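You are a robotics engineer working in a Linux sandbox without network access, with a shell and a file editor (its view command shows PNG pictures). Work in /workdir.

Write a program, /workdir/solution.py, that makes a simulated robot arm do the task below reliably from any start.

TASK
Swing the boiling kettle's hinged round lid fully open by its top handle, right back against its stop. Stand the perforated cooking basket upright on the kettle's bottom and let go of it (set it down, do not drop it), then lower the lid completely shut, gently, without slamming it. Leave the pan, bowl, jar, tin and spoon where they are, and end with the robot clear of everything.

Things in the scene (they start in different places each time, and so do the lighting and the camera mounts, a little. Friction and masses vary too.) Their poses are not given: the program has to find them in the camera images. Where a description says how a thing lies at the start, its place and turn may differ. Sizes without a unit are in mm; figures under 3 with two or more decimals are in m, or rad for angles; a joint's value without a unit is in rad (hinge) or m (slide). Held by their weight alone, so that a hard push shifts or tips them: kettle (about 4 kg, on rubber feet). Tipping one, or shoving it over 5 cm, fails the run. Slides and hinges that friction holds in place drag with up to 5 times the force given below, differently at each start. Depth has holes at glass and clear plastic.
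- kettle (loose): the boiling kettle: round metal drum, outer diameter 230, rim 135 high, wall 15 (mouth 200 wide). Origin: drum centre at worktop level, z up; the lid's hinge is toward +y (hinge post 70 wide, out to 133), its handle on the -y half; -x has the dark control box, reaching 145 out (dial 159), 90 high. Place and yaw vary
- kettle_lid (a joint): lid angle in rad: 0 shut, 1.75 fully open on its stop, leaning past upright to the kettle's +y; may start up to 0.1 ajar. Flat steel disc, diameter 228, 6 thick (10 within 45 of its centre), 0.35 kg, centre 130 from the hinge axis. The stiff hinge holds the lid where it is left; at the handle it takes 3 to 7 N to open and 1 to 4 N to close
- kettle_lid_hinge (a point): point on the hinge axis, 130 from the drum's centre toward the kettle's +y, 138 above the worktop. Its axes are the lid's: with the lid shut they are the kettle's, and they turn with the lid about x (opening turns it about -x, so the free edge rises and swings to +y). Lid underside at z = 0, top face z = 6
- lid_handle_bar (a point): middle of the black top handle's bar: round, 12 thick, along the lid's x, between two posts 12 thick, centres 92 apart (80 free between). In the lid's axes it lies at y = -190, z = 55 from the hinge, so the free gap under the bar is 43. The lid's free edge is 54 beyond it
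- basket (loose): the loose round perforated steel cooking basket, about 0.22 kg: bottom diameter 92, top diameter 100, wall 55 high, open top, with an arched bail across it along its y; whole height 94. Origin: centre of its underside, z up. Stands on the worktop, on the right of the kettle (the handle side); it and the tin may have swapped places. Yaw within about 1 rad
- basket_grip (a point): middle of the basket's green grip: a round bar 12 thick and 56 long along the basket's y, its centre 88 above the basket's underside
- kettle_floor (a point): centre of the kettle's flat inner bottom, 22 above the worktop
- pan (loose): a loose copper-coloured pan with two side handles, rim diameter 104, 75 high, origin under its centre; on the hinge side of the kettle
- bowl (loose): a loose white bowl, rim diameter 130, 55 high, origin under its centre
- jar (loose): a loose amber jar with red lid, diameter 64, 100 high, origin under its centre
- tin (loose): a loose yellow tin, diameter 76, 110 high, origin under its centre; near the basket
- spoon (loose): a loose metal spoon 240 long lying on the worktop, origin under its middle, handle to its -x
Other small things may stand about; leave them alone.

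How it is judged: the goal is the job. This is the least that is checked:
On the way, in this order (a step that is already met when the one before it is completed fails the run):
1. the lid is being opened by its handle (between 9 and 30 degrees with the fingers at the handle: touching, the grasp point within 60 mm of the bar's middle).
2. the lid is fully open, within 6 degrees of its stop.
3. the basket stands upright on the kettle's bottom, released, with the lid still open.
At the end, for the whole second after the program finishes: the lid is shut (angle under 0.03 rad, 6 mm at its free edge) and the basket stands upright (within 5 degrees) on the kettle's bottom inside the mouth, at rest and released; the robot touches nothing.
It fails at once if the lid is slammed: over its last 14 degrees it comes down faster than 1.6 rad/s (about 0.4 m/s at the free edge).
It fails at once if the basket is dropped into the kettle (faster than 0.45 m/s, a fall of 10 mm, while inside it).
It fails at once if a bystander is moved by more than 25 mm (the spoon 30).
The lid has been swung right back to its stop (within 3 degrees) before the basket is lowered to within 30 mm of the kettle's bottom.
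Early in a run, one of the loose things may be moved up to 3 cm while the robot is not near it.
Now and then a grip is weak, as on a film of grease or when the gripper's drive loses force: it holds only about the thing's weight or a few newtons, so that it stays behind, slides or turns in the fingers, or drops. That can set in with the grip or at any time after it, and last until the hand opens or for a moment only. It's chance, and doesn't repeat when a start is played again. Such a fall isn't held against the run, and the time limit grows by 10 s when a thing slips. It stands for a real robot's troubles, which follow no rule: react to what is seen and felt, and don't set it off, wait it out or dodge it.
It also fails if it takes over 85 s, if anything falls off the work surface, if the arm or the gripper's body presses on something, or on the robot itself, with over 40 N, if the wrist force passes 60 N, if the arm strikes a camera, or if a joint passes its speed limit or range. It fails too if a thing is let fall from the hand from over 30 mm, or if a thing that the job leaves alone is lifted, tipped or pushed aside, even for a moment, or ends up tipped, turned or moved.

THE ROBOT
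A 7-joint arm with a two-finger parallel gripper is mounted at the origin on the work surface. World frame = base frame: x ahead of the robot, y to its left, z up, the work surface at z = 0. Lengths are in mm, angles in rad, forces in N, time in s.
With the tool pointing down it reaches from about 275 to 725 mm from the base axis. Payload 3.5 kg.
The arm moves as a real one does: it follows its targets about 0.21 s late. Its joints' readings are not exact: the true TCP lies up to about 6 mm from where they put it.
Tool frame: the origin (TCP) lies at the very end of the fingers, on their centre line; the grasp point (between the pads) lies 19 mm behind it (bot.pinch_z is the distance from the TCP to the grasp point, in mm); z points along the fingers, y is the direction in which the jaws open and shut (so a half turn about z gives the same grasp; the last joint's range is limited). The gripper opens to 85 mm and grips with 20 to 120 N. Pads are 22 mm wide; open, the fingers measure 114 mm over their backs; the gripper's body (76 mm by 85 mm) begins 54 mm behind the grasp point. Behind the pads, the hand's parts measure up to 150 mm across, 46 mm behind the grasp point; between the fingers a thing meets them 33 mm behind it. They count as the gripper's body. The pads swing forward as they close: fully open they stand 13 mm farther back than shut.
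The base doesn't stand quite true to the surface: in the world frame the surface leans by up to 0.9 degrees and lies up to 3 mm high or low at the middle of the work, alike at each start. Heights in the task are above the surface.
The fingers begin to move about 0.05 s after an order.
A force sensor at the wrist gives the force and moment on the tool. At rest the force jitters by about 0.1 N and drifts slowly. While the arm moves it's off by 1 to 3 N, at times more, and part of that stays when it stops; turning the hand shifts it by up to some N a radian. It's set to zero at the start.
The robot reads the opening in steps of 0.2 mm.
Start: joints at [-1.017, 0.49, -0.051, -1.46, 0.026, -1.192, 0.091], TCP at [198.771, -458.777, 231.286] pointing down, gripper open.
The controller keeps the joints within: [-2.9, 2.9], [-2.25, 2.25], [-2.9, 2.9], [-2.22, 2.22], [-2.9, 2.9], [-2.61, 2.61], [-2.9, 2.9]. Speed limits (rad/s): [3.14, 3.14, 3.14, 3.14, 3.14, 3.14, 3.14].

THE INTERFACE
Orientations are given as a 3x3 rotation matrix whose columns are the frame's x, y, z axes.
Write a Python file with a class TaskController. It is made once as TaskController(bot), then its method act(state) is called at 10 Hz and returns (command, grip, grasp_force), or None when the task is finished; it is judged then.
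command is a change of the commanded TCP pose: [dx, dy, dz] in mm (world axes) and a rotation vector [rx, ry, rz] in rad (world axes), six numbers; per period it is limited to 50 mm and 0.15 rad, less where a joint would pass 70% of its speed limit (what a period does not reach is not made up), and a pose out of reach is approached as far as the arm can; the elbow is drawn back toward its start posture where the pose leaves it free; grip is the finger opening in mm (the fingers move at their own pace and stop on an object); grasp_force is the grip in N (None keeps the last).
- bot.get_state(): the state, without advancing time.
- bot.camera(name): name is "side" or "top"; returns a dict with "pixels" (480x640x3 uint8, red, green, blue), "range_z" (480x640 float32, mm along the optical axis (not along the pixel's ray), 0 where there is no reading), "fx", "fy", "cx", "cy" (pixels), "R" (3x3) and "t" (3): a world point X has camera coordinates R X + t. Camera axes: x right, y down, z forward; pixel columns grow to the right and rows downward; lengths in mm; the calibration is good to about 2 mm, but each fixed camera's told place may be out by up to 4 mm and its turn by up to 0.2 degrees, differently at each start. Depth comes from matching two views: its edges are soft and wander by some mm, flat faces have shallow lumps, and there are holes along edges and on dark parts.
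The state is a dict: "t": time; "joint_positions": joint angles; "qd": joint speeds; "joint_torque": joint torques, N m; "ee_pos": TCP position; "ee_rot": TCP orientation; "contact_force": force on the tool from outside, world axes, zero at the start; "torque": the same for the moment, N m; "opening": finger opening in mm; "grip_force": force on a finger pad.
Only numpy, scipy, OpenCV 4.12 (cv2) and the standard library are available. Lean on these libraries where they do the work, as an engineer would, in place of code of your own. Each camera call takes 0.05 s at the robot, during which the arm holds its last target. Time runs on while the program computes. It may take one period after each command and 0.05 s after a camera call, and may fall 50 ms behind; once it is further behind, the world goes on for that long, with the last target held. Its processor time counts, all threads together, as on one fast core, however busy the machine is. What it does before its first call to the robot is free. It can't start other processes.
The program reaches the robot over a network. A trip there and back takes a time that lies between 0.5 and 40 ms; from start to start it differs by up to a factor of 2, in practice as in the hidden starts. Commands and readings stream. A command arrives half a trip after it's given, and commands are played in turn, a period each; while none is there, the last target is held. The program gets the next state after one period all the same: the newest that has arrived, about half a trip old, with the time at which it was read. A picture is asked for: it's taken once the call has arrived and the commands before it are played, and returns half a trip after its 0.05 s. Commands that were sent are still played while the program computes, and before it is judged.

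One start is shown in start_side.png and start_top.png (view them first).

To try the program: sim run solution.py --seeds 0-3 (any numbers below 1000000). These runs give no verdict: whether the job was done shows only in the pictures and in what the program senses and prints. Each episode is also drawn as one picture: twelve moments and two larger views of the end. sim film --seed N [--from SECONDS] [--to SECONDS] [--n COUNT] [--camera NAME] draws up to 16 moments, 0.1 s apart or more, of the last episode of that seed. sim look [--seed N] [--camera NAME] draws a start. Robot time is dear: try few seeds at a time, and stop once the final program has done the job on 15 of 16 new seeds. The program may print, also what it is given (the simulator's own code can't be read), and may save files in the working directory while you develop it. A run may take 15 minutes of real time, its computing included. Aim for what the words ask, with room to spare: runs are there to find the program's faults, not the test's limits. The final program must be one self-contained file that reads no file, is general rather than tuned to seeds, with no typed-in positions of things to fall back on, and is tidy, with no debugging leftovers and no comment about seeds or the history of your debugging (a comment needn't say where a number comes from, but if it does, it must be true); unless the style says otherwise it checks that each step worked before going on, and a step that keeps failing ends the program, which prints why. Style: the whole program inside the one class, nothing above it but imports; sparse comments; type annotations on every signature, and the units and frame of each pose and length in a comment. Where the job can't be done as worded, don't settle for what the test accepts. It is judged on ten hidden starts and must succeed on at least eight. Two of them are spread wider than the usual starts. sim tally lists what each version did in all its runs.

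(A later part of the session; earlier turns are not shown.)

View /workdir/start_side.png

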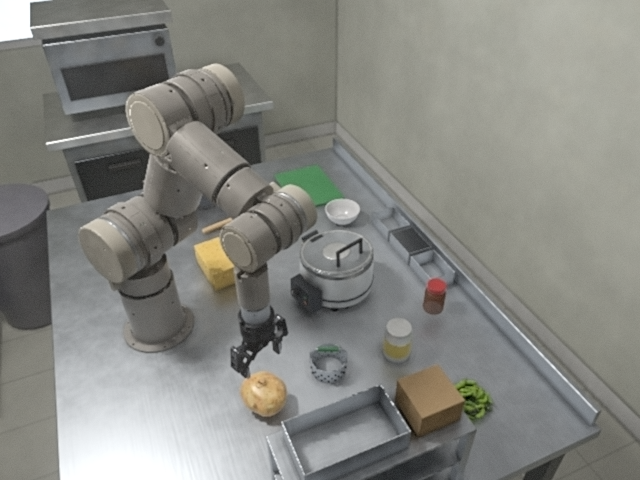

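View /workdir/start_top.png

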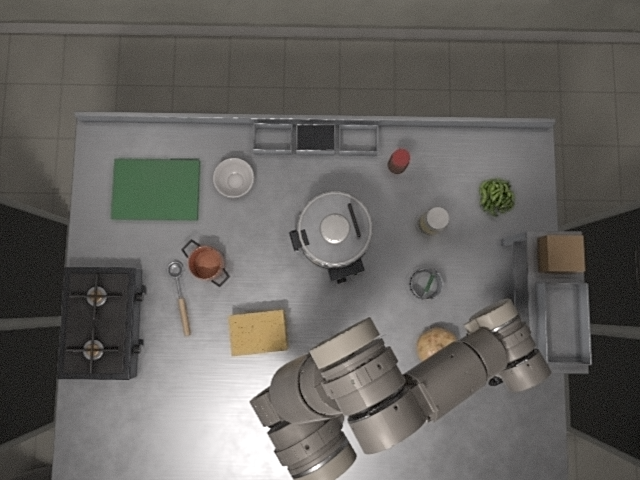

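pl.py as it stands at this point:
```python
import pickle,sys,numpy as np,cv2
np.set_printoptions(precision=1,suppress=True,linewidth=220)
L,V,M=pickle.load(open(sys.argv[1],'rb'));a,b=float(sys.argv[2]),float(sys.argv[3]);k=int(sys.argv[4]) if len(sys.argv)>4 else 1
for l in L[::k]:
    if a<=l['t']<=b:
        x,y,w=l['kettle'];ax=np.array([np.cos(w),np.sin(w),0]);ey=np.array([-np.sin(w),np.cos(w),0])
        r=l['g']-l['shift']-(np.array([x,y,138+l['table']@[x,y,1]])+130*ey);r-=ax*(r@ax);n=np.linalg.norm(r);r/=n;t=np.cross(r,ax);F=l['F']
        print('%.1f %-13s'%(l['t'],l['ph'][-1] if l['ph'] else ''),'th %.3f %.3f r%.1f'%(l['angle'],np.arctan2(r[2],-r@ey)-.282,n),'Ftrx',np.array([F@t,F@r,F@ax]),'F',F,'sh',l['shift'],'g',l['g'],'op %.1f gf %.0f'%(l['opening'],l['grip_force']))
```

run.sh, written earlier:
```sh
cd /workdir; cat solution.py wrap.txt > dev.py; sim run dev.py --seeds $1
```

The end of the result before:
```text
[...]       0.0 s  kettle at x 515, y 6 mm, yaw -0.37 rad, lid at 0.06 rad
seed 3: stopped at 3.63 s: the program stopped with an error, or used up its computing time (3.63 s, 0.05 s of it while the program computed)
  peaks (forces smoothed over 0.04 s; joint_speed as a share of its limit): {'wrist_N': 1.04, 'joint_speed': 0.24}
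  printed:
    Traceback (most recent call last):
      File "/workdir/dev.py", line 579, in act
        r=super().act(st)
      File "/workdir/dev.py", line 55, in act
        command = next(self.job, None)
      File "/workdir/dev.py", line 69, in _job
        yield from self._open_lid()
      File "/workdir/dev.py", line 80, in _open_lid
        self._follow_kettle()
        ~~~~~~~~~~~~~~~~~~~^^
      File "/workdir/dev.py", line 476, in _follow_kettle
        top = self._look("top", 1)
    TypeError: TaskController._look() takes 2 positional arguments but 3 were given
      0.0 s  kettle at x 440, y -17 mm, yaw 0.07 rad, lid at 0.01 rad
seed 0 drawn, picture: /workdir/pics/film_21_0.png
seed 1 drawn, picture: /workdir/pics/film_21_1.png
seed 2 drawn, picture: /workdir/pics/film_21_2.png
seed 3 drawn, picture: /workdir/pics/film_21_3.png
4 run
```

```bash
cd /workdir; sed -i 's/def _look(s, c):/def _look(s, c, *a):/; s/super()._look(c)/super()._look(c,*a)/' wrap.txt; sh run.sh 0-3
```

```text
seed 0: ran (54.79 s, 0.06 s of it while the program computed)
  peaks (forces smoothed over 0.04 s; joint_speed as a share of its limit): {'wrist_N': 22.68, 'joint_speed': 0.4}
  printed:
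      0.0 s  kettle at x 531, y -71 mm, yaw -0.43 rad, lid at 0.08 rad
      3.3 s     follow [-0.01 -0.04  0.  ] 0.70 0.70
      4.4 s     follow [8.470e+00 1.354e+01 1.000e-02] 0.72 0.16
      4.4 s  the kettle has moved by 16 mm
      5.3 s     follow [-0.05 -0.48  0.01] 0.73 0.72
      7.8 s     follow [ 0.15 -0.94  0.01] 0.63 0.62
     15.5 s  lid stopped at 1.823 rad, force 10.9 N (usual 6.6)
     19.0 s     rough 1.701 fine 1.743 0.80
     19.0 s  lid seen at 1.743 rad
     19.0 s     green [ 451. -263.] 16 x 53 h 65
     34.4 s  basket set down -3.2 mm, True
     38.1 s     green [541. -61.] 18 x 55 h 88
     50.3 s  lid stopped at -0.040 rad, force 9.1 N (usual 2.7)
     53.1 s  lid seen at 0.01 rad
     53.1 s  done
    log /workdir/logs/k531_-71.pkl [0.96 0.35 0.96 0.61]
seed 1: ran (63.13 s, 0.05 s of it while the program computed)
  peaks (forces smoothed over 0.04 s; joint_speed as a share of its limit): {'wrist_N': 32.79, 'joint_speed': 0.29}
  printed:
      0.0 s  kettle at x 579, y 57 mm, yaw 0.41 rad, lid at 0.02 rad
      3.9 s     follow [-0.45 -0.27  0.  ] 0.74 0.74
      5.1 s     follow [ -8.11 -18.47   0.  ] 0.74 0.20
      5.1 s  the kettle has moved by 20 mm
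      6.0 s     follow [-1.63 -0.87  0.  ] 0.67 0.67
      8.5 s     follow [-1.45 -2.49  0.  ] 0.72 0.69
     17.1 s  lid stopped at 1.857 rad, force 10.6 N (usual 10.2)
     20.7 s     rough 1.700 fine 1.763 0.42
     20.7 s  lid seen at 1.763 rad
     20.7 s     green [ 582. -367.] 18 x 55 h 63
     37.1 s  basket set down -5.3 mm, True
     40.7 s     green [576.  41.] 20 x 57 h 78
     44.9 s  the fingers met something short of the handle
     47.2 s     rough 1.706 fine 1.762 0.26
     47.2 s  lid found at 1.71 rad
     58.6 s  lid stopped at -0.032 rad, force 11.2 N (usual 4.1)
     61.3 s  lid seen at -0.01 rad
     61.3 s  done
    log /workdir/logs/k579_57.pkl [0.7  0.22 0.79 0.22]
seed 2: ran (59.27 s)
  peaks (forces smoothed over 0.04 s; joint_speed as a share of its limit): {'wrist_N': 24.53, 'joint_speed': 0.51}
  printed:
      0.0 s  kettle at x 515, y 6 mm, yaw -0.37 rad, lid at 0.06 rad
      3.2 s     follow [0. 0. 0.] 0.69 0.69
      4.5 s     follow [-1.73  0.28  0.  ] 0.66 0.66
      6.9 s     follow [-0.04 -0.01  0.  ] 0.74 0.74
     15.2 s  lid stopped at 1.854 rad, force 10.3 N (usual 9.6)
     18.7 s     rough 1.837 fine 1.781 0.84
     18.7 s  lid seen at 1.781 rad
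     18.7 s     green [ 606. -298.] 21 x 53 h 63
     34.1 s  basket set down -3.9 mm, True
     38.1 s     green [516.   5.] 16 x 54 h 84
     41.5 s  the fingers met something short of the handle
     43.8 s     rough 1.839 fine 1.776 0.95
     43.8 s  lid found at 1.78 rad
     54.9 s  lid stopped at -0.016 rad, force 10.7 N (usual 2.9)
     57.5 s  lid seen at -0.00 rad
     57.5 s  done
    log /workdir/logs/k515_6.pkl [0.87 0.22 1.05 0.61]
seed 3: ran (55.35 s, 0.06 s of it while the program computed)
  peaks (forces smoothed over 0.04 s; joint_speed as a share of its limit): {'wrist_N': 36.37, 'joint_speed': 0.39}
  printed:
      0.0 s  kettle at x 440, y -17 mm, yaw 0.07 rad, lid at 0.01 rad
      3.6 s     follow [0. 0. 0.] 0.74 0.74
      4.8 s     follow [-1.987e+01  7.400e-01 -1.000e-02] 0.73 0.55
      4.8 s  the kettle has moved by 20 mm
      5.7 s     follow [-0.37  0.1   0.  ] 0.77 0.77
      8.2 s     follow [-1.24 -0.45  0.02] 0.69 0.69
     16.1 s  lid stopped at 1.820 rad, force 8.4 N (usual 3.9)
     19.7 s     rough 1.760 fine 1.746 0.58
     19.7 s  lid seen at 1.746 rad
     19.7 s     green [ 388. -310.] 20 x 55 h 60
     35.1 s  basket set down -2.2 mm, True
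     38.8 s     green [420. -18.] 20 x 54 h 82
     50.9 s  lid stopped at -0.019 rad, force 14.9 N (usual 2.0)
     53.6 s  lid seen at 0.00 rad
     53.6 s  done
    log /workdir/logs/k440_-17.pkl [0.79 0.22 0.79 0.22]
seed 0 drawn, picture: /workdir/pics/film_25_0.png
seed 1 drawn, picture: /workdir/pics/film_25_1.png
seed 2 drawn, picture: /workdir/pics/film_25_2.png
seed 3 drawn, picture: /workdir/pics/film_25_3.png
4 run
```

```bash
cd /workdir; python3 pl.py logs/k579_57.pkl 8.3 18.3 2;echo;  python3 pl.py logs/k579_57.pkl 43.5 46; echo; python3 pl.py logs/k515_6.pkl 7 16.3 2; echo;python3 pl.py logs/k515_6.pkl 40.5 42.4; echo; python3 pl.py logs/k440_-17.pkl 13.5 17 2;  python3 pl.py logs/k440_-17.pkl 50 52
```

```text
8.4 _probe        th 0.025 0.030 r199.8 Ftrx [0.4 0.6 0.1] F [ 0.2 -0.3  0.6] sh [0. 0. 0.] g [597.5 -15.1 204.9] op 44.7 gf 0
8.7 _take_handle  th 0.025 0.023 r197.8 Ftrx [-0.   0.2  0.1] F [ 0.1 -0.2  0.1] sh [0. 0. 0.] g [597.4 -13.5 202.9] op 44.7 gf 0
8.9 _take_handle  th 0.025 0.023 r197.6 Ftrx [-0.1  0.1  0. ] F [ 0.1 -0.1 -0.1] sh [0. 0. 0.] g [597.3 -13.4 202.8] op 40.4 gf 0
9.1 _take_handle  th 0.025 0.022 r197.4 Ftrx [-0.1  0.1  0.1] F [ 0.1 -0.  -0.1] sh [0. 0. 0.] g [597.2 -13.3 202.6] op 34.3 gf 0
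9.3 _take_handle  th 0.025 0.022 r197.2 Ftrx [0.2 0.2 0.2] F [ 0.2 -0.   0.2] sh [0. 0. 0.] g [597.1 -13.2 202.5] op 28.3 gf 0
9.5 _take_handle  th 0.025 0.019 r197.7 Ftrx [-8.3  4.4  3. ] F [ 5.5 -4.9 -6.7] sh [ 0.1 -0.2 -0.2] g [597.3 -14.1 201.8] op 22.5 gf 4
9.7 _take_handle  th 0.025 0.020 r198.9 Ftrx [-7.8 10.6  3. ] F [  7.7 -10.1  -4.3] sh [ 0.4 -0.8 -0.7] g [597.9 -15.6 201.8] op 16.4 gf 5
9.9 _take_handle  th 0.025 0.021 r199.5 Ftrx [-4.2 13.4  1. ] F [  6.5 -12.4  -0. ] sh [ 0.6 -1.4 -1.2] g [598.4 -16.7 201.7] op 10.8 gf 39
10.1 _take_handle  th 0.025 0.021 r199.5 Ftrx [-3.5 11.4 -0.9] F [  3.9 -11.3   0. ] sh [ 0.8 -1.9 -1.7] g [598.8 -17.1 201.4] op 10.8 gf 39
10.3 _swing        th 0.031 0.022 r199.0 Ftrx [-0.1 11.6 -2.2] F [  2.4 -11.1   3.4] sh [ 1.1 -2.5 -1.7] g [598.8 -17.2 201.3] op 10.8 gf 39
10.5 _swing        th 0.061 0.022 r198.3 Ftrx [ 1.8 10.4 -1.9] F [ 2.  -9.4  4.8] sh [ 1.3 -3.2 -1.5] g [598.8 -17.2 201.3] op 10.8 gf 39
10.7 _swing        th 0.115 0.026 r197.9 Ftrx [-7.6  5.6  0.8] F [ 3.8 -6.6 -5.6] sh [ 1.4 -3.5 -1.4] g [598.7 -17.1 202.1] op 10.8 gf 39
10.9 _swing        th 0.193 0.064 r197.7 Ftrx [-7.2  3.4  0.9] F [ 3.1 -4.9 -5.6] sh [ 1.5 -3.7 -1.3] g [597.7 -14.8 209.3] op 10.8 gf 39
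11.1 _swing        th 0.291 0.126 r197.5 Ftrx [-7.4  2.7 -0.5] F [ 1.7 -5.2 -5.8] sh [ 1.5 -3.8 -1.3] g [595.8 -10.6 220.6] op 10.8 gf 39
11.3 _swing        th 0.391 0.212 r197.2 Ftrx [-7.8  2.7 -0.1] F [ 2.3 -5.6 -5.6] sh [ 1.6 -3.9 -1.2] g [592.7  -3.7 235.7] op 10.8 gf 39
11.5 _swing        th 0.491 0.311 r196.9 Ftrx [-8.3  2.1 -0.9] F [ 1.7 -6.2 -5.7] sh [ 1.6 -3.9 -1.2] g [588.6   5.7 252.3] op 10.8 gf 39
11.7 _swing        th 0.591 0.413 r196.6 Ftrx [-8.7  1.2 -1.5] F [ 1.2 -6.5 -5.9] sh [ 1.6 -3.9 -1.2] g [583.6  16.9 268.1] op 10.8 gf 39
11.9 _swing        th 0.691 0.515 r196.3 Ftrx [-7.9 -0.4 -0.5] F [ 1.7 -5.1 -5.8] sh [ 1.6 -3.9 -1.2] g [578.   29.5 282.6] op 10.8 gf 39
12.1 _swing        th 0.791 0.617 r196.0 Ftrx [-8.4 -2.2  1.4] F [ 3.4 -4.2 -7. ] sh [ 1.6 -3.9 -1.2] g [571.9  43.5 295.7] op 10.8 gf 39
12.3 _swing        th 0.891 0.719 r195.9 Ftrx [-8.  -4.8  2.9] F [ 4.3 -2.7 -8.3] sh [ 1.6 -3.7 -1.4] g [565.2  58.6 307. ] op 10.8 gf 39
12.5 _swing        th 0.991 0.821 r195.8 Ftrx [-8.2 -6.3  4.2] F [ 5.6 -2.4 -9.3] sh [ 1.7 -3.5 -1.7] g [558.1  74.6 316.5] op 10.8 gf 39
12.7 _swing        th 1.091 0.922 r195.7 Ftrx [-8.4 -7.7  4.2] F [  5.8  -3.  -10.2] sh [ 1.9 -3.2 -2.2] g [550.5  91.2 324. ] op 10.8 gf 39
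12.9 _swing        th 1.191 1.024 r196.0 Ftrx [ -8.6 -15.9   2.6] F [  4.1  -2.7 -17.6] sh [ 1.9 -3.  -3. ] g [542.1 108.4 329.6] op 10.8 gf 39
13.1 _swing        th 1.291 1.123 r196.6 Ftrx [ -8.2 -15.6   0.5] F [  2.7  -4.9 -16.7] sh [ 1.8 -2.8 -4.1] g [534.2 125.7 333.3] op 10.8 gf 39
13.3 _swing        th 1.391 1.219 r197.0 Ftrx [ -8.1 -12.6  -0.3] F [  2.6  -6.7 -13.1] sh [ 1.8 -2.7 -5. ] g [526.5 142.9 335. ] op 10.8 gf 39
13.5 _swing        th 1.484 1.316 r197.0 Ftrx [-8.6 -7.9 -3.7] F [ 0.1 -9.5 -7.7] sh [ 1.7 -2.7 -5.6] g [518.8 160.3 334.8] op 10.8 gf 39
13.7 _swing        th 1.553 1.412 r196.5 Ftrx [-8.  -1.1 -3.1] F [ 0.4 -8.7 -0.1] sh [ 1.5 -2.8 -5.8] g [511.3 177.6 332.7] op 10.8 gf 40
13.9 _swing        th 1.602 1.497 r196.1 Ftrx [-7.  -1.4 -3.4] F [-0.3 -7.9  0. ] sh [ 1.4 -2.9 -5.8] g [504.6 192.5 329.5] op 10.8 gf 40
14.1 _swing        th 1.637 1.561 r195.8 Ftrx [-7.6 -3.1 -3. ] F [ 0.5 -8.6 -0.9] sh [ 1.3 -3.  -5.8] g [499.7 203.6 326.2] op 10.8 gf 40
14.3 _swing        th 1.663 1.609 r195.9 Ftrx [-7.  -3.2 -3.7] F [-0.4 -8.5 -0.8] sh [ 1.1 -3.1 -5.9] g [496.  211.9 323.4] op 10.8 gf 40
14.5 _swing        th 1.682 1.643 r195.9 Ftrx [-5.6 -4.9 -2.8] F [ 0.2 -7.5 -2.7] sh [ 1.  -3.2 -6.2] g [493.5 217.5 321.1] op 10.8 gf 40
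14.7 _swing        th 1.696 1.667 r196.1 Ftrx [-6.4 -4.7 -2. ] F [ 1.2 -7.8 -2. ] sh [ 1.  -3.3 -6.4] g [491.7 221.5 319.3] op 10.8 gf 40
14.9 _swing        th 1.710 1.685 r196.2 Ftrx [-6.3 -4.4 -2.6] F [ 0.6 -8.  -1.6] sh [ 1.  -3.4 -6.6] g [490.5 224.3 317.9] op 10.8 gf 40
15.1 _swing        th 1.724 1.698 r196.5 Ftrx [-6.2 -5.4 -4. ] F [-0.5 -8.8 -2.5] sh [ 0.9 -3.6 -6.9] g [489.6 226.5 316.8] op 10.8 gf 40
15.3 _swing        th 1.738 1.712 r196.6 Ftrx [-6.  -4.5 -4.1] F [-0.8 -8.4 -1.7] sh [ 0.7 -3.8 -7.1] g [488.7 228.8 315.7] op 10.8 gf 40
15.5 _swing        th 1.752 1.723 r196.8 Ftrx [-8.9 -3.9 -2. ] F [ 2.1 -9.8  0.2] sh [ 0.7 -3.9 -7.3] g [487.9 230.7 314.7] op 10.8 gf 40
15.7 _swing        th 1.766 1.736 r197.0 Ftrx [-8.4 -1.9 -2.1] F [ 1.4 -8.5  1.9] sh [ 0.6 -3.9 -7.4] g [487.  233.  313.7] op 10.8 gf 40
15.9 _swing        th 1.780 1.750 r197.2 Ftrx [-8.8  0.5 -2.7] F [ 0.6 -8.1  4.4] sh [ 0.6 -4.  -7.4] g [486.1 235.2 312.7] op 10.8 gf 40
16.1 _swing        th 1.794 1.763 r197.4 Ftrx [-10.1   1.8  -2.7] F [ 0.8 -8.6  6.2] sh [ 0.5 -4.  -7.4] g [485.2 237.4 311.7] op 10.8 gf 40
16.3 _swing        th 1.808 1.776 r197.5 Ftrx [-10.2   4.   -1.9] F [ 1.1 -7.3  8.3] sh [ 0.4 -3.9 -7.2] g [484.3 239.8 310.7] op 10.8 gf 41
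16.5 _swing        th 1.822 1.790 r197.5 Ftrx [-10.4   4.9  -1.8] F [ 1.1 -7.   9.3] sh [ 0.3 -3.8 -7. ] g [483.4 242.1 309.7] op 10.8 gf 41
16.7 _swing        th 1.836 1.804 r197.5 Ftrx [-10.4   6.1  -1.7] F [ 0.8 -6.2 10.5] sh [ 0.3 -3.7 -6.7] g [482.4 244.6 308.6] op 10.8 gf 41
16.9 _swing        th 1.850 1.819 r197.5 Ftrx [-10.2   6.3  -1.3] F [ 1.1 -5.7 10.6] sh [ 0.2 -3.5 -6.4] g [481.4 247.  307.5] op 10.8 gf 41
17.1 _swing        th 1.836 1.833 r197.7 Ftrx [-10.6   6.8  -1.7] F [ 0.7 -5.8 11.3] sh [ 0.1 -3.4 -6.2] g [480.4 249.5 306.3] op 10.8 gf 41
17.3 _wait         th 1.836 1.845 r198.0 Ftrx [-9.2  7.3 -1.6] F [ 0.2 -4.3 11.1] sh [ 0.1 -3.4 -6.2] g [479.4 251.3 305.4] op 10.8 gf 41
17.5 _wait         th 1.836 1.834 r197.5 Ftrx [-9.6  4.4 -1.5] F [ 1.  -6.1  8.7] sh [ 0.1 -3.4 -6.2] g [480.2 249.4 306.2] op 12.1 gf 4
17.7 _travel       th 1.836 1.832 r196.6 Ftrx [-9.2 -0.4 -0.1] F [ 3.1 -7.5  4.4] sh [ 0.1 -3.4 -6.2] g [480.1 248.6 305.6] op 30.0 gf 4
17.9 _travel       th 1.836 1.833 r197.3 Ftrx [-9.5 -1.9  0.3] F [ 4.  -8.2  3.3] sh [ 0.1 -3.4 -6.2] g [479.5 248.9 306.1] op 30.0 gf 4
18.1 _travel       th 1.836 1.853 r205.5 Ftrx [-8.8 -3.   1.3] F [ 4.8 -7.7  2.2] sh [ 0.1 -3.4 -6.2] g [474.8 255.2 310.9] op 30.0 gf 3
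18.3 _travel       th 1.836 1.906 r223.7 Ftrx [-0.4  0.   1.3] F [1.3 0.2 0.2] sh [ 0.1 -3.4 -6.2] g [463.8 271.8 319.6] op 30.0 gf 0

43.5 _probe        th 1.836 1.921 r234.0 Ftrx [-0.1  0.2  0.2] F [0.2 0.1 0.2] sh [ 0.1 -3.4 -6.2] g [458.3 279.  326. ] op 41.9 gf 0
43.6 _probe        th 1.836 1.919 r232.7 Ftrx [-0.2 -0.1  0.4] F [ 0.5 -0.1  0.1] sh [ 0.1 -3.4 -6.2] g [459.  278.  325.3] op 41.9 gf 0
43.7 _probe        th 1.836 1.916 r231.1 Ftrx [-0.4 -0.5  0.2] F [ 0.4 -0.5 -0.2] sh [ 0.1 -3.4 -6.2] g [460.1 276.8 324.4] op 41.9 gf 0
43.8 _probe        th 1.836 1.912 r229.5 Ftrx [-0.7 -0.2  0.9] F [ 1.1 -0.3  0.2] sh [ 0.1 -3.4 -6.2] g [461.2 275.7 323.6] op 41.9 gf 0
43.9 _probe        th 1.836 1.909 r228.0 Ftrx [-1.   0.2  0. ] F [ 0.3 -0.6  0.7] sh [ 0.1 -3.4 -6.2] g [462.5 274.6 322.8] op 41.9 gf 0
44.0 _probe        th 1.836 1.906 r226.2 Ftrx [-0.6  0.4  0.4] F [ 0.5 -0.1  0.7] sh [ 0.1 -3.4 -6.2] g [463.6 273.2 321.8] op 41.9 gf 0
44.1 _probe        th 1.836 1.902 r224.0 Ftrx [-0.6  0.1  0.3] F [ 0.5 -0.2  0.4] sh [ 0.1 -3.4 -6.2] g [464.5 271.4 320.5] op 41.9 gf 0
44.2 _probe        th 1.836 1.897 r222.1 Ftrx [-0.3  0.1 -0.1] F [-0.  -0.2  0.2] sh [ 0.1 -3.4 -6.2] g [465.6 269.8 319.5] op 41.9 gf 0
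44.3 _probe        th 1.836 1.893 r220.2 Ftrx [-0.1 -0.2  0.3] F [ 0.4 -0.1 -0.1] sh [ 0.1 -3.4 -6.2] g [466.7 268.3 318.4] op 41.9 gf 0
44.4 _probe        th 1.836 1.889 r218.3 Ftrx [-0.2  0.2 -0. ] F [-0.  -0.   0.3] sh [ 0.1 -3.4 -6.2] g [467.8 266.9 317.4] op 41.9 gf 0
44.5 _probe        th 1.836 1.885 r216.4 Ftrx [-0.3 -0.2  0.3] F [ 0.4 -0.2  0. ] sh [ 0.1 -3.4 -6.2] g [468.9 265.4 316.3] op 41.9 gf 0
44.6 _probe        th 1.836 1.881 r214.6 Ftrx [-0.5 -0.4  0.6] F [ 0.8 -0.4 -0.1] sh [ 0.1 -3.4 -6.2] g [470.  263.9 315.3] op 41.9 gf 0
44.7 _probe        th 1.836 1.877 r212.8 Ftrx [ 1.7  2.3 -1. ] F [-2.   2.1  1. ] sh [ 0.1 -3.4 -6.2] g [471.2 262.5 314.3] op 41.9 gf 2
44.8 _probe        th 1.836 1.876 r212.1 Ftrx [ 3.7 11.3 -5.7] F [-8.9  6.2  7.4] sh [ 0.1 -3.4 -6.2] g [471.8 262.1 313.9] op 41.9 gf 6
44.9 _wait         th 1.836 1.867 r211.4 Ftrx [ 2.  18.4 -8.8] F [-12.8   7.3  14.3] sh [ 0.1 -3.4 -6.2] g [472.8 260.5 314.3] op 41.9 gf 10
45.0 _wait         th 1.836 1.861 r211.4 Ftrx [-1.2 23.7 -6.1] F [-10.3   8.5  20.6] sh [ 0.1 -3.4 -6.2] g [473.1 259.4 315.1] op 40.6 gf 12
45.1 _wait         th 1.836 1.848 r214.6 Ftrx [-8.6 27.7 -7. ] F [-9.3  4.  28. ] sh [ 0.1 -3.4 -6.2] g [473.2 258.9 319.1] op 30.5 gf 13
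45.2 _travel       th 1.836 1.852 r214.9 Ftrx [-8.2 24.5 -5. ] F [-7.1  3.6 25.1] sh [ 0.1 -3.4 -6.2] g [472.7 259.5 319. ] op 30.2 gf 12
45.3 _travel       th 1.836 1.854 r215.0 Ftrx [-7.8 23.6 -3.1] F [-5.2  4.3 24.1] sh [ 0.1 -3.4 -6.2] g [472.3 259.8 318.8] op 30.2 gf 11
45.4 _travel       th 1.836 1.857 r215.2 Ftrx [-7.8 19.6 -1.7] F [-3.2  3.  20.7] sh [ 0.1 -3.4 -6.2] g [471.9 260.5 318.7] op 30.2 gf 9
45.5 _travel       th 1.836 1.872 r216.3 Ftrx [-4.6  5.9  0.9] F [ 1.  -0.2  7.4] sh [ 0.1 -3.4 -6.2] g [470.1 263.1 317.8] op 30.0 gf 2
45.6 _travel       th 1.836 1.893 r219.6 Ftrx [-0.6 -1.2 -0.2] F [ 0.3 -1.1 -0.6] sh [ 0.1 -3.4 -6.2] g [465.8 267.6 318. ] op 30.0 gf 0
45.7 _travel       th 1.836 1.906 r229.2 Ftrx [-1.2 -1.3 -0.2] F [ 0.5 -1.7 -0.4] sh [ 0.1 -3.4 -6.2] g [461.1 274.1 324.2] op 30.0 gf 0
45.8 _travel       th 1.836 1.930 r240.0 Ftrx [-0.4 -0.2  0.4] F [ 0.6 -0.2  0.1] sh [ 0.1 -3.4 -6.2] g [455.1 283.3 329.6] op 30.0 gf 0
45.9 _settle       th 1.836 1.948 r248.9 Ftrx [-0.1  0.3  0.5] F [0.4 0.3 0.3] sh [ 0.1 -3.4 -6.2] g [449.6 290.7 334. ] op 30.0 gf 0

7.2 _take_handle  th 0.055 0.053 r197.0 Ftrx [-0.4  0.2 -0.5] F [-0.6 -0.2 -0.3] sh [0. 0. 0.] g [502.  -48.5 205.6] op 36.3 gf 0
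7.4 _take_handle  th 0.055 0.053 r196.6 Ftrx [-0.4  0.1 -0.9] F [-0.9  0.1 -0.3] sh [0. 0. 0.] g [502.  -48.2 205.4] op 30.5 gf 0
7.6 _take_handle  th 0.055 0.051 r197.0 Ftrx [-0.3  0.1 -0.5] F [-0.6  0.  -0.3] sh [0. 0. 0.] g [501.8 -48.6 205.2] op 24.4 gf 0
7.8 _take_handle  th 0.055 0.050 r197.1 Ftrx [-0.8  0.1 -0.7] F [-0.8 -0.1 -0.7] sh [0. 0. 0.] g [501.6 -48.7 205. ] op 18.4 gf 0
8.0 _take_handle  th 0.055 0.051 r197.0 Ftrx [ 3.1 -1.  -0.9] F [-0.2  2.1  2.6] sh [0.  0.  0.1] g [501.8 -48.5 205.3] op 12.3 gf 1
8.2 _take_handle  th 0.055 0.053 r197.0 Ftrx [ 1.8 -0.1 -1.9] F [-1.5  1.3  1.7] sh [0.  0.1 0.1] g [501.9 -48.4 205.6] op 10.6 gf 39
8.4 _take_handle  th 0.055 0.052 r197.0 Ftrx [ 2.9 -0.1 -2. ] F [-1.5  1.7  2.7] sh [0.  0.1 0.1] g [501.9 -48.4 205.5] op 10.6 gf 39
8.6 _swing        th 0.073 0.052 r197.0 Ftrx [ 2.3 -0.4 -2.4] F [-1.9  1.9  2. ] sh [-0.   0.1  0.1] g [501.9 -48.5 205.4] op 10.6 gf 39
8.8 _swing        th 0.115 0.052 r197.0 Ftrx [-7.8 -2.5 -2.3] F [-2.2  0.6 -8.2] sh [-0.1  0.2  0.1] g [501.9 -48.4 205.5] op 10.6 gf 39
9.0 _swing        th 0.181 0.084 r197.1 Ftrx [-7.7 -3.  -4.8] F [-4.4  1.8 -8.3] sh [-0.3  0.3  0.1] g [502.7 -46.4 211.5] op 10.6 gf 39
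9.2 _swing        th 0.271 0.138 r197.3 Ftrx [-8.9 -3.  -2.5] F [-2.6  0.1 -9.4] sh [-0.4  0.5  0. ] g [504.  -42.6 221.3] op 10.6 gf 39
9.4 _swing        th 0.371 0.212 r197.3 Ftrx [-7.7 -1.8 -1. ] F [-1.7 -1.6 -7.6] sh [-0.4  0.5  0. ] g [506.2 -36.6 234.3] op 10.6 gf 39
9.6 _swing        th 0.471 0.305 r197.4 Ftrx [-8.4 -0.7  3. ] F [ 1.3 -4.9 -7.4] sh [-0.3  0.5  0. ] g [509.3 -27.7 250.1] op 10.6 gf 39
9.8 _swing        th 0.571 0.398 r197.3 Ftrx [-8.8 -0.4  5.2] F [ 3.  -6.7 -7.1] sh [0.  0.4 0. ] g [512.1 -17.  264.9] op 10.6 gf 39
10.0 _swing        th 0.671 0.496 r197.4 Ftrx [-7.2  0.4  4.2] F [ 2.  -6.5 -4.8] sh [0.3 0.3 0. ] g [516.3  -4.9 279.4] op 10.6 gf 39
10.2 _swing        th 0.771 0.594 r197.4 Ftrx [-8.1  0.9  4.4] F [ 1.7 -7.9 -4.5] sh [0.5 0.2 0. ] g [521.3   8.4 292.5] op 10.6 gf 40
10.4 _swing        th 0.871 0.701 r197.8 Ftrx [-8.1 -2.   2.6] F [ 0.4 -6.2 -6.1] sh [ 0.7  0.2 -0.1] g [527.4  23.9 305.3] op 10.6 gf 40
10.6 _swing        th 0.971 0.798 r197.8 Ftrx [-8.1  1.8 -0.6] F [-3.5 -7.3 -2.2] sh [ 0.7  0.2 -0.1] g [533.4  39.2 315.1] op 10.6 gf 40
10.8 _swing        th 1.071 0.895 r197.4 Ftrx [-7.6  5.9 -5.4] F [-8.4 -6.7  2.5] sh [0.4 0.2 0.2] g [539.7  55.6 323.3] op 10.6 gf 41
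11.0 _swing        th 1.171 0.997 r196.9 Ftrx [-7.7  7.1 -6.9] F [-9.9 -6.3  4.6] sh [-0.   0.2  0.6] g [546.6  73.1 330. ] op 10.6 gf 41
11.2 _swing        th 1.271 1.099 r196.6 Ftrx [-7.5  6.6 -7.2] F [-9.8 -5.5  5. ] sh [-0.5  0.3  1. ] g [553.6  91.3 334.9] op 10.6 gf 42
11.4 _swing        th 1.371 1.194 r196.7 Ftrx [-7.4  2.9 -7.5] F [-9.7 -4.4  2.2] sh [-1.   0.5  1.2] g [560.2 108.7 337.8] op 10.6 gf 42
11.6 _swing        th 1.468 1.298 r196.8 Ftrx [-6.7  1.2 -6.8] F [-8.7 -3.8  1.3] sh [-1.4  0.6  1.2] g [567.3 127.6 338.8] op 10.6 gf 42
11.8 _swing        th 1.541 1.399 r196.9 Ftrx [-7.1  2.6 -4.3] F [-6.5 -4.8  3.4] sh [-1.6  0.7  1.2] g [574.4 146.3 337.7] op 10.6 gf 42
12.0 _swing        th 1.593 1.488 r196.9 Ftrx [-6.7  2.8 -2.8] F [-4.8 -4.6  4.1] sh [-1.8  0.8  1.3] g [580.6 162.4 335.1] op 10.6 gf 43
12.2 _swing        th 1.631 1.554 r196.9 Ftrx [-6.8  1.8 -2. ] F [-4.  -4.9  3.5] sh [-1.8  0.8  1.4] g [585.1 174.3 332.2] op 10.6 gf 43
12.4 _swing        th 1.659 1.606 r196.9 Ftrx [-6.1  2.7 -3.5] F [-5.  -3.4  4.5] sh [-1.9  0.9  1.4] g [588.7 183.4 329.3] op 10.6 gf 43
12.6 _swing        th 1.678 1.642 r196.9 Ftrx [-6.6  2.  -3.2] F [-4.9 -4.   4.2] sh [-2.   0.9  1.5] g [591.1 189.7 327.1] op 10.6 gf 43
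12.8 _swing        th 1.693 1.670 r196.9 Ftrx [-6.4  2.8 -2. ] F [-3.6 -3.8  5. ] sh [-2.1  1.   1.6] g [593.  194.5 325.1] op 10.6 gf 43
13.0 _swing        th 1.707 1.689 r196.9 Ftrx [-6.   2.  -1.2] F [-2.8 -4.   4.2] sh [-2.1  1.   1.6] g [594.1 197.7 323.7] op 10.6 gf 43
13.2 _swing        th 1.721 1.702 r196.9 Ftrx [-6.3  0.9 -1.3] F [-3.2 -4.6  3.4] sh [-2.1  1.   1.6] g [595.  199.9 322.7] op 10.6 gf 43
13.4 _swing        th 1.735 1.716 r196.9 Ftrx [-6.3  0.1 -1.3] F [-3.3 -4.8  2.6] sh [-2.1  1.   1.6] g [596.  202.3 321.6] op 10.6 gf 43
13.6 _swing        th 1.749 1.730 r197.0 Ftrx [-6.2 -0.6 -1.4] F [-3.4 -5.   2.1] sh [-2.1  1.   1.6] g [596.9 204.6 320.5] op 10.6 gf 43
13.8 _swing        th 1.763 1.744 r197.0 Ftrx [-5.9 -1.1 -1. ] F [-3.  -5.   1.7] sh [-2.1  1.   1.6] g [597.8 207.  319.4] op 10.6 gf 43
14.0 _swing        th 1.777 1.753 r197.0 Ftrx [-9.2 -1.5 -2.8] F [-5.8 -7.4  2.8] sh [-2.1  1.   1.6] g [598.4 208.5 318.5] op 10.6 gf 43
14.2 _swing        th 1.791 1.767 r197.2 Ftrx [-9.  -0.3 -3. ] F [-5.7 -6.5  3.9] sh [-2.2  1.1  1.6] g [599.3 210.8 317.5] op 10.6 gf 43
14.4 _swing        th 1.805 1.779 r197.4 Ftrx [-9.5  0.6 -3. ] F [-5.7 -6.5  5.1] sh [-2.3  1.1  1.6] g [600.2 212.9 316.6] op 10.6 gf 43
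14.6 _swing        th 1.819 1.791 r197.7 Ftrx [-9.6  1.3 -3.6] F [-6.1 -6.   5.8] sh [-2.5  1.2  1.6] g [601.1 214.9 315.7] op 10.6 gf 43
14.8 _swing        th 1.833 1.802 r198.0 Ftrx [-10.1   1.1  -3.9] F [-6.6 -6.3  5.9] sh [-2.6  1.2  1.6] g [601.9 216.8 314.9] op 10.6 gf 43
15.0 _swing        th 1.847 1.816 r198.3 Ftrx [-10.6   3.1  -3.9] F [-6.3 -5.7  8. ] sh [-2.8  1.3  1.7] g [602.8 219.2 313.8] op 10.6 gf 43
15.2 _swing        th 1.833 1.830 r198.6 Ftrx [-10.3   4.2  -3.7] F [-5.8 -4.9  8.9] sh [-2.9  1.4  1.8] g [603.6 221.6 312.8] op 10.6 gf 43
15.4 _wait         th 1.833 1.840 r198.8 Ftrx [-11.1   4.3  -3.1] F [-5.5 -5.6  9.5] sh [-2.9  1.4  1.8] g [604.1 223.5 311.9] op 10.6 gf 44
15.6 _wait         th 1.833 1.834 r198.3 Ftrx [-8.1 -2.3 -1.3] F [-4.2 -7.1  2.3] sh [-2.9  1.4  1.8] g [603.6 222.2 312.1] op 14.3 gf 4
15.8 _travel       th 1.833 1.834 r196.8 Ftrx [-8.9 -4.7 -0.7] F [-4.2 -9.1  0.6] sh [-2.9  1.4  1.8] g [603.2 221.5 310.9] op 30.0 gf 3
16.0 _travel       th 1.833 1.834 r197.3 Ftrx [-8.7 -4.6  0.8] F [-2.8 -9.4  0.5] sh [-2.9  1.4  1.8] g [602.9 222.  311.2] op 30.0 gf 3
16.2 _travel       th 1.833 1.837 r206.7 Ftrx [-7.9 -4.4  2.9] F [-0.6 -9.5  0.3] sh [-2.9  1.4  1.8] g [599.6 228.9 319. ] op 30.0 gf 3

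40.5 _probe        th 1.833 1.867 r231.2 Ftrx [ 0.1 -0.3 -0.1] F [-0.1 -0.  -0.3] sh [-2.9  1.4  1.8] g [588.9 253.1 336.2] op 33.3 gf 0
40.6 _probe        th 1.833 1.869 r231.1 Ftrx [ 0.2  0.1 -0.2] F [-0.1  0.3 -0. ] sh [-2.9  1.4  1.8] g [589.  253.4 335.8] op 33.3 gf 0
40.7 _probe        th 1.833 1.871 r230.7 Ftrx [-0.  -0.1 -0.2] F [-0.2  0.  -0.1] sh [-2.9  1.4  1.8] g [589.4 253.4 335.3] op 33.3 gf 0
40.8 _probe        th 1.833 1.870 r230.3 Ftrx [-0.   0.3 -0.1] F [-0.   0.2  0.2] sh [-2.9  1.4  1.8] g [590.2 252.7 335.1] op 33.3 gf 0
40.9 _probe        th 1.833 1.869 r228.1 Ftrx [ 0.5 -0.4  0.1] F [ 0.2  0.1 -0.7] sh [-2.9  1.4  1.8] g [590.6 251.  333.3] op 33.3 gf 0
41.0 _probe        th 1.833 1.869 r226.2 Ftrx [-0.3 -0.1  0. ] F [-0.1 -0.3  0. ] sh [-2.9  1.4  1.8] g [591.  249.6 331.8] op 33.3 gf 0
41.1 _probe        th 1.833 1.868 r224.3 Ftrx [-0.2  0.   0.1] F [ 0.  -0.1  0.1] sh [-2.9  1.4  1.8] g [591.6 248.2 330.3] op 33.3 gf 0
41.2 _probe        th 1.833 1.868 r222.5 Ftrx [-0.2  0.5 -0. ] F [0.  0.1 0.5] sh [-2.9  1.4  1.8] g [592.1 246.8 328.8] op 33.3 gf 0
41.3 _probe        th 1.833 1.867 r220.7 Ftrx [ 0.2  1.4 -0.8] F [-0.4  1.2  1.1] sh [-2.9  1.4  1.8] g [592.7 245.5 327.4] op 33.3 gf 1
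41.4 _probe        th 1.833 1.865 r219.9 Ftrx [ 0.1  5.5 -3.8] F [-2.5  4.3  4.6] sh [-2.9  1.4  1.8] g [593.4 244.2 327. ] op 33.3 gf 2
41.5 _wait         th 1.833 1.859 r218.9 Ftrx [-1.7  5.8 -1.7] F [-1.   2.2  5.8] sh [-2.9  1.4  1.8] g [594.2 242.3 326.8] op 33.5 gf 2
41.6 _wait         th 1.833 1.852 r218.5 Ftrx [-6.4  7.7 -2.4] F [-2.7 -0.3  9.9] sh [-2.9  1.4  1.8] g [594.3 240.7 327.3] op 30.7 gf 4
41.7 _wait         th 1.833 1.851 r219.1 Ftrx [-3.7  2.1 -1. ] F [-1.7 -1.5  3.7] sh [-2.9  1.4  1.8] g [594.1 240.8 328. ] op 30.0 gf 2
41.8 _travel       th 1.833 1.851 r219.5 Ftrx [-4.1 -0.8 -0. ] F [-1.4 -3.6  1.5] sh [-2.9  1.4  1.8] g [594.1 241.  328.2] op 30.0 gf 2
41.9 _travel       th 1.833 1.853 r219.5 Ftrx [-5.2 -1.2  1.1] F [-0.8 -5.1  1.8] sh [-2.9  1.4  1.8] g [594.  241.4 328.1] op 30.0 gf 2
42.0 _travel       th 1.833 1.856 r220.4 Ftrx [-3.5  0.2  1.6] F [ 0.5 -3.2  2. ] sh [-2.9  1.4  1.8] g [593.6 242.7 328.5] op 30.0 gf 1
42.1 _travel       th 1.833 1.863 r223.7 Ftrx [-0.4 -0.7 -0.2] F [-0.5 -0.6 -0.4] sh [-2.9  1.4  1.8] g [592.1 246.7 330.4] op 30.0 gf 0
42.2 _travel       th 1.833 1.870 r229.4 Ftrx [-0.6 -0.5  0.6] F [ 0.2 -0.9 -0.1] sh [-2.9  1.4  1.8] g [589.3 252.4 334.3] op 30.0 gf 0
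42.3 _travel       th 1.833 1.879 r237.9 Ftrx [-0.5  0.1  0.3] F [ 0.1 -0.5  0.4] sh [-2.9  1.4  1.8] g [586.3 260.5 340.2] op 30.0 gf 0

13.6 _swing        th 1.634 1.560 r196.5 Ftrx [-4.5  7.7 -6.8] F [-6.6 -2.7  8.6] sh [-5.   1.   4.2] g [406.3 166.8 334.1] op 10.6 gf 40
13.8 _swing        th 1.661 1.608 r196.6 Ftrx [-4.4  2.9 -4.1] F [-3.9 -3.6  4.1] sh [-5.3  1.   4.4] g [405.4 176.1 331.6] op 10.6 gf 40
14.0 _swing        th 1.680 1.644 r196.8 Ftrx [-3.4  0.5 -4.9] F [-4.7 -3.4  1.7] sh [-5.5  1.   4.4] g [404.9 182.7 329.5] op 10.6 gf 40
14.2 _swing        th 1.694 1.669 r197.0 Ftrx [-3.8 -0.9 -4.4] F [-4.2 -4.1  0.6] sh [-5.8  1.   4.4] g [404.6 187.4 327.8] op 10.6 gf 40
14.4 _swing        th 1.708 1.687 r197.2 Ftrx [-3.7 -4.  -6.1] F [-5.8 -5.4 -2.3] sh [-6.1  0.9  4.2] g [404.5 190.7 326.6] op 10.6 gf 40
14.6 _swing        th 1.722 1.702 r197.5 Ftrx [-3.9 -3.5 -5.6] F [-5.2 -5.3 -1.6] sh [-6.4  0.8  4.1] g [404.2 193.4 325.5] op 10.6 gf 40
14.8 _swing        th 1.736 1.716 r197.6 Ftrx [-4.2 -2.4 -4.2] F [-3.9 -5.  -0.4] sh [-6.7  0.8  4. ] g [404.  196.  324.4] op 10.6 gf 40
15.0 _swing        th 1.750 1.730 r197.7 Ftrx [-4.2 -1.7 -1.4] F [-1.1 -4.6  0.3] sh [-6.7  0.8  4. ] g [403.7 198.5 323.3] op 10.6 gf 40
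15.2 _swing        th 1.764 1.744 r197.7 Ftrx [-4.1 -0.1  1.5] F [ 1.7 -3.6  1.7] sh [-6.7  0.8  4. ] g [403.3 201.1 322.2] op 10.6 gf 40
15.4 _swing        th 1.778 1.758 r197.8 Ftrx [-4.3  0.5  3.6] F [ 3.8 -3.4  2.4] sh [-6.6  0.8  4. ] g [403.  203.5 321. ] op 10.6 gf 40
15.6 _swing        th 1.792 1.772 r197.8 Ftrx [-3.8  3.   4.7] F [ 4.8 -1.7  4.4] sh [-6.3  0.8  4.1] g [402.8 206.  319.8] op 10.6 gf 40
15.8 _swing        th 1.806 1.786 r197.7 Ftrx [-4.1  4.1  4.2] F [ 4.3 -1.4  5.6] sh [-6.1  0.9  4.3] g [402.7 208.4 318.6] op 10.6 gf 40
16.0 _swing        th 1.820 1.795 r197.5 Ftrx [-7.5  3.9  0.8] F [ 1.1 -4.6  7.1] sh [-6.   1.   4.4] g [402.4 210.1 317.8] op 10.6 gf 40
16.2 _wait         th 1.799 1.808 r197.7 Ftrx [-8.3  6.4 -0.2] F [ 0.  -4.1  9.7] sh [-6.   1.   4.4] g [402.2 212.3 316.7] op 10.6 gf 40
16.4 _wait         th 1.799 1.801 r197.6 Ftrx [-8.5  7.2 -0.3] F [-0.  -3.9 10.5] sh [-6.   1.   4.4] g [402.2 211.1 317.2] op 10.6 gf 40
16.6 _wait         th 1.799 1.808 r196.4 Ftrx [ 0.1 -0.3 -1.6] F [-1.6 -0.2 -0.4] sh [-6.   1.   4.4] g [401.5 211.6 315.6] op 27.4 gf 0
16.8 _travel       th 1.799 1.803 r197.7 Ftrx [-0.1 -0.8 -0.8] F [-0.8 -0.6 -0.6] sh [-6.   1.   4.4] g [402.3 211.5 317.2] op 30.0 gf 0
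50.1 _swing        th 0.030 0.050 r197.5 Ftrx [ 2.1  5.4 -4.3] F [-4.  -4.7  3.7] sh [-0.9  0.3  1.5] g [425.5 -72.6 206.5] op 10.4 gf 40
50.2 _swing        th 0.023 0.043 r197.4 Ftrx [ 1.9  4.7 -3.6] F [-3.4 -4.1  3.3] sh [-1.   0.2  1.6] g [425.6 -73.1 205.2] op 10.4 gf 40
50.3 _swing        th 0.016 0.036 r197.3 Ftrx [ 2.2  4.  -3.5] F [-3.3 -3.4  3.3] sh [-1.   0.1  1.6] g [425.6 -73.5 204. ] op 10.4 gf 40
50.4 _swing        th 0.009 0.030 r197.3 Ftrx [ 2.1  2.9 -3.3] F [-3.1 -2.3  2.9] sh [-1.1  0.   1.6] g [425.6 -74.  202.7] op 10.4 gf 40
50.5 _swing        th 0.002 0.022 r197.2 Ftrx [ 2.4  3.4 -3.3] F [-3.1 -2.8  3.3] sh [-1.2 -0.   1.6] g [425.7 -74.4 201.3] op 10.4 gf 40
50.6 _swing        th -0.005 0.015 r197.2 Ftrx [ 2.2  3.2 -3.3] F [-3.1 -2.6  3.1] sh [-1.2 -0.1  1.7] g [425.7 -74.8 200. ] op 10.4 gf 40
50.7 _swing        th -0.012 0.008 r197.1 Ftrx [ 1.9  2.6 -2.8] F [-2.7 -2.1  2.6] sh [-1.3 -0.2  1.7] g [425.8 -75.2 198.7] op 10.4 gf 40
50.8 _swing        th -0.019 0.001 r197.0 Ftrx [ 4.7  5.6 -2.9] F [-2.7 -4.2  6.1] sh [-1.3 -0.3  1.7] g [425.8 -75.6 197.4] op 10.4 gf 41
50.9 _swing        th 0.002 0.000 r197.0 Ftrx [14.9  8.2 -4.8] F [-4.6 -4.  16.6] sh [-1.3 -0.3  1.7] g [425.8 -75.7 197.2] op 10.4 gf 41
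51.0 _wait         th 0.002 -0.001 r197.0 Ftrx [25.4 11.7 -5.9] F [-5.7 -4.6 27.6] sh [-1.3 -0.3  1.7] g [425.8 -75.7 196.9] op 10.4 gf 42
51.1 _wait         th 0.002 -0.001 r196.8 Ftrx [22.2  8.9 -6.2] F [-6.  -2.8 23.8] sh [-1.3 -0.3  1.7] g [425.8 -75.6 196.9] op 10.4 gf 42
51.2 _wait         th 0.002 -0.000 r196.8 Ftrx [13.5  3.5 -5.4] F [-5.4  0.1 13.9] sh [-1.3 -0.3  1.7] g [425.8 -75.6 197. ] op 10.4 gf 41
51.3 _wait         th 0.002 -0.001 r196.7 Ftrx [ 1.2 -1.8 -0.9] F [-1.1  2.   0.6] sh [-1.3 -0.3  1.7] g [425.9 -75.5 196.9] op 13.0 gf 0
51.4 _wait         th 0.002 -0.003 r196.9 Ftrx [ 0.1 -0.4 -0.1] F [-0.1  0.4  0. ] sh [-1.3 -0.3  1.7] g [426.4 -75.8 196.4] op 27.4 gf 0
51.5 _travel       th 0.002 -0.003 r197.0 Ftrx [ 0.2 -0.6 -0. ] F [-0.1  0.6 -0. ] sh [-1.3 -0.3  1.7] g [426.  -75.8 196.6] op 30.0 gf 0
51.6 _travel       th 0.002 -0.002 r197.2 Ftrx [-0.1 -0.9 -0.1] F [-0.2  0.9 -0.4] sh [-1.3 -0.3  1.7] g [425.8 -76.  196.9] op 30.0 gf 0
51.7 _travel       th 0.002 0.000 r198.1 Ftrx [-0.6 -0.5 -0.2] F [-0.2  0.3 -0.7] sh [-1.3 -0.3  1.7] g [425.7 -76.8 197.5] op 30.0 gf 0
51.8 _travel       th 0.002 0.008 r200.2 Ftrx [ 0.1 -1.5  0.1] F [ 0.   1.4 -0.4] sh [-1.3 -0.3  1.7] g [423.8 -78.5 199.6] op 30.0 gf 0
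51.9 _travel       th 0.002 0.025 r206.4 Ftrx [ 0.6 -1.   0. ] F [-0.   1.1  0.3] sh [-1.3 -0.3  1.7] g [422.8 -83.4 204.6] op 30.0 gf 0
52.0 _travel       th 0.002 0.046 r215.8 Ftrx [0.3 0.2 0. ] F [ 0.  -0.1  0.3] sh [-1.3 -0.3  1.7] g [421.8 -91.  211.8] op 30.0 gf 0
```

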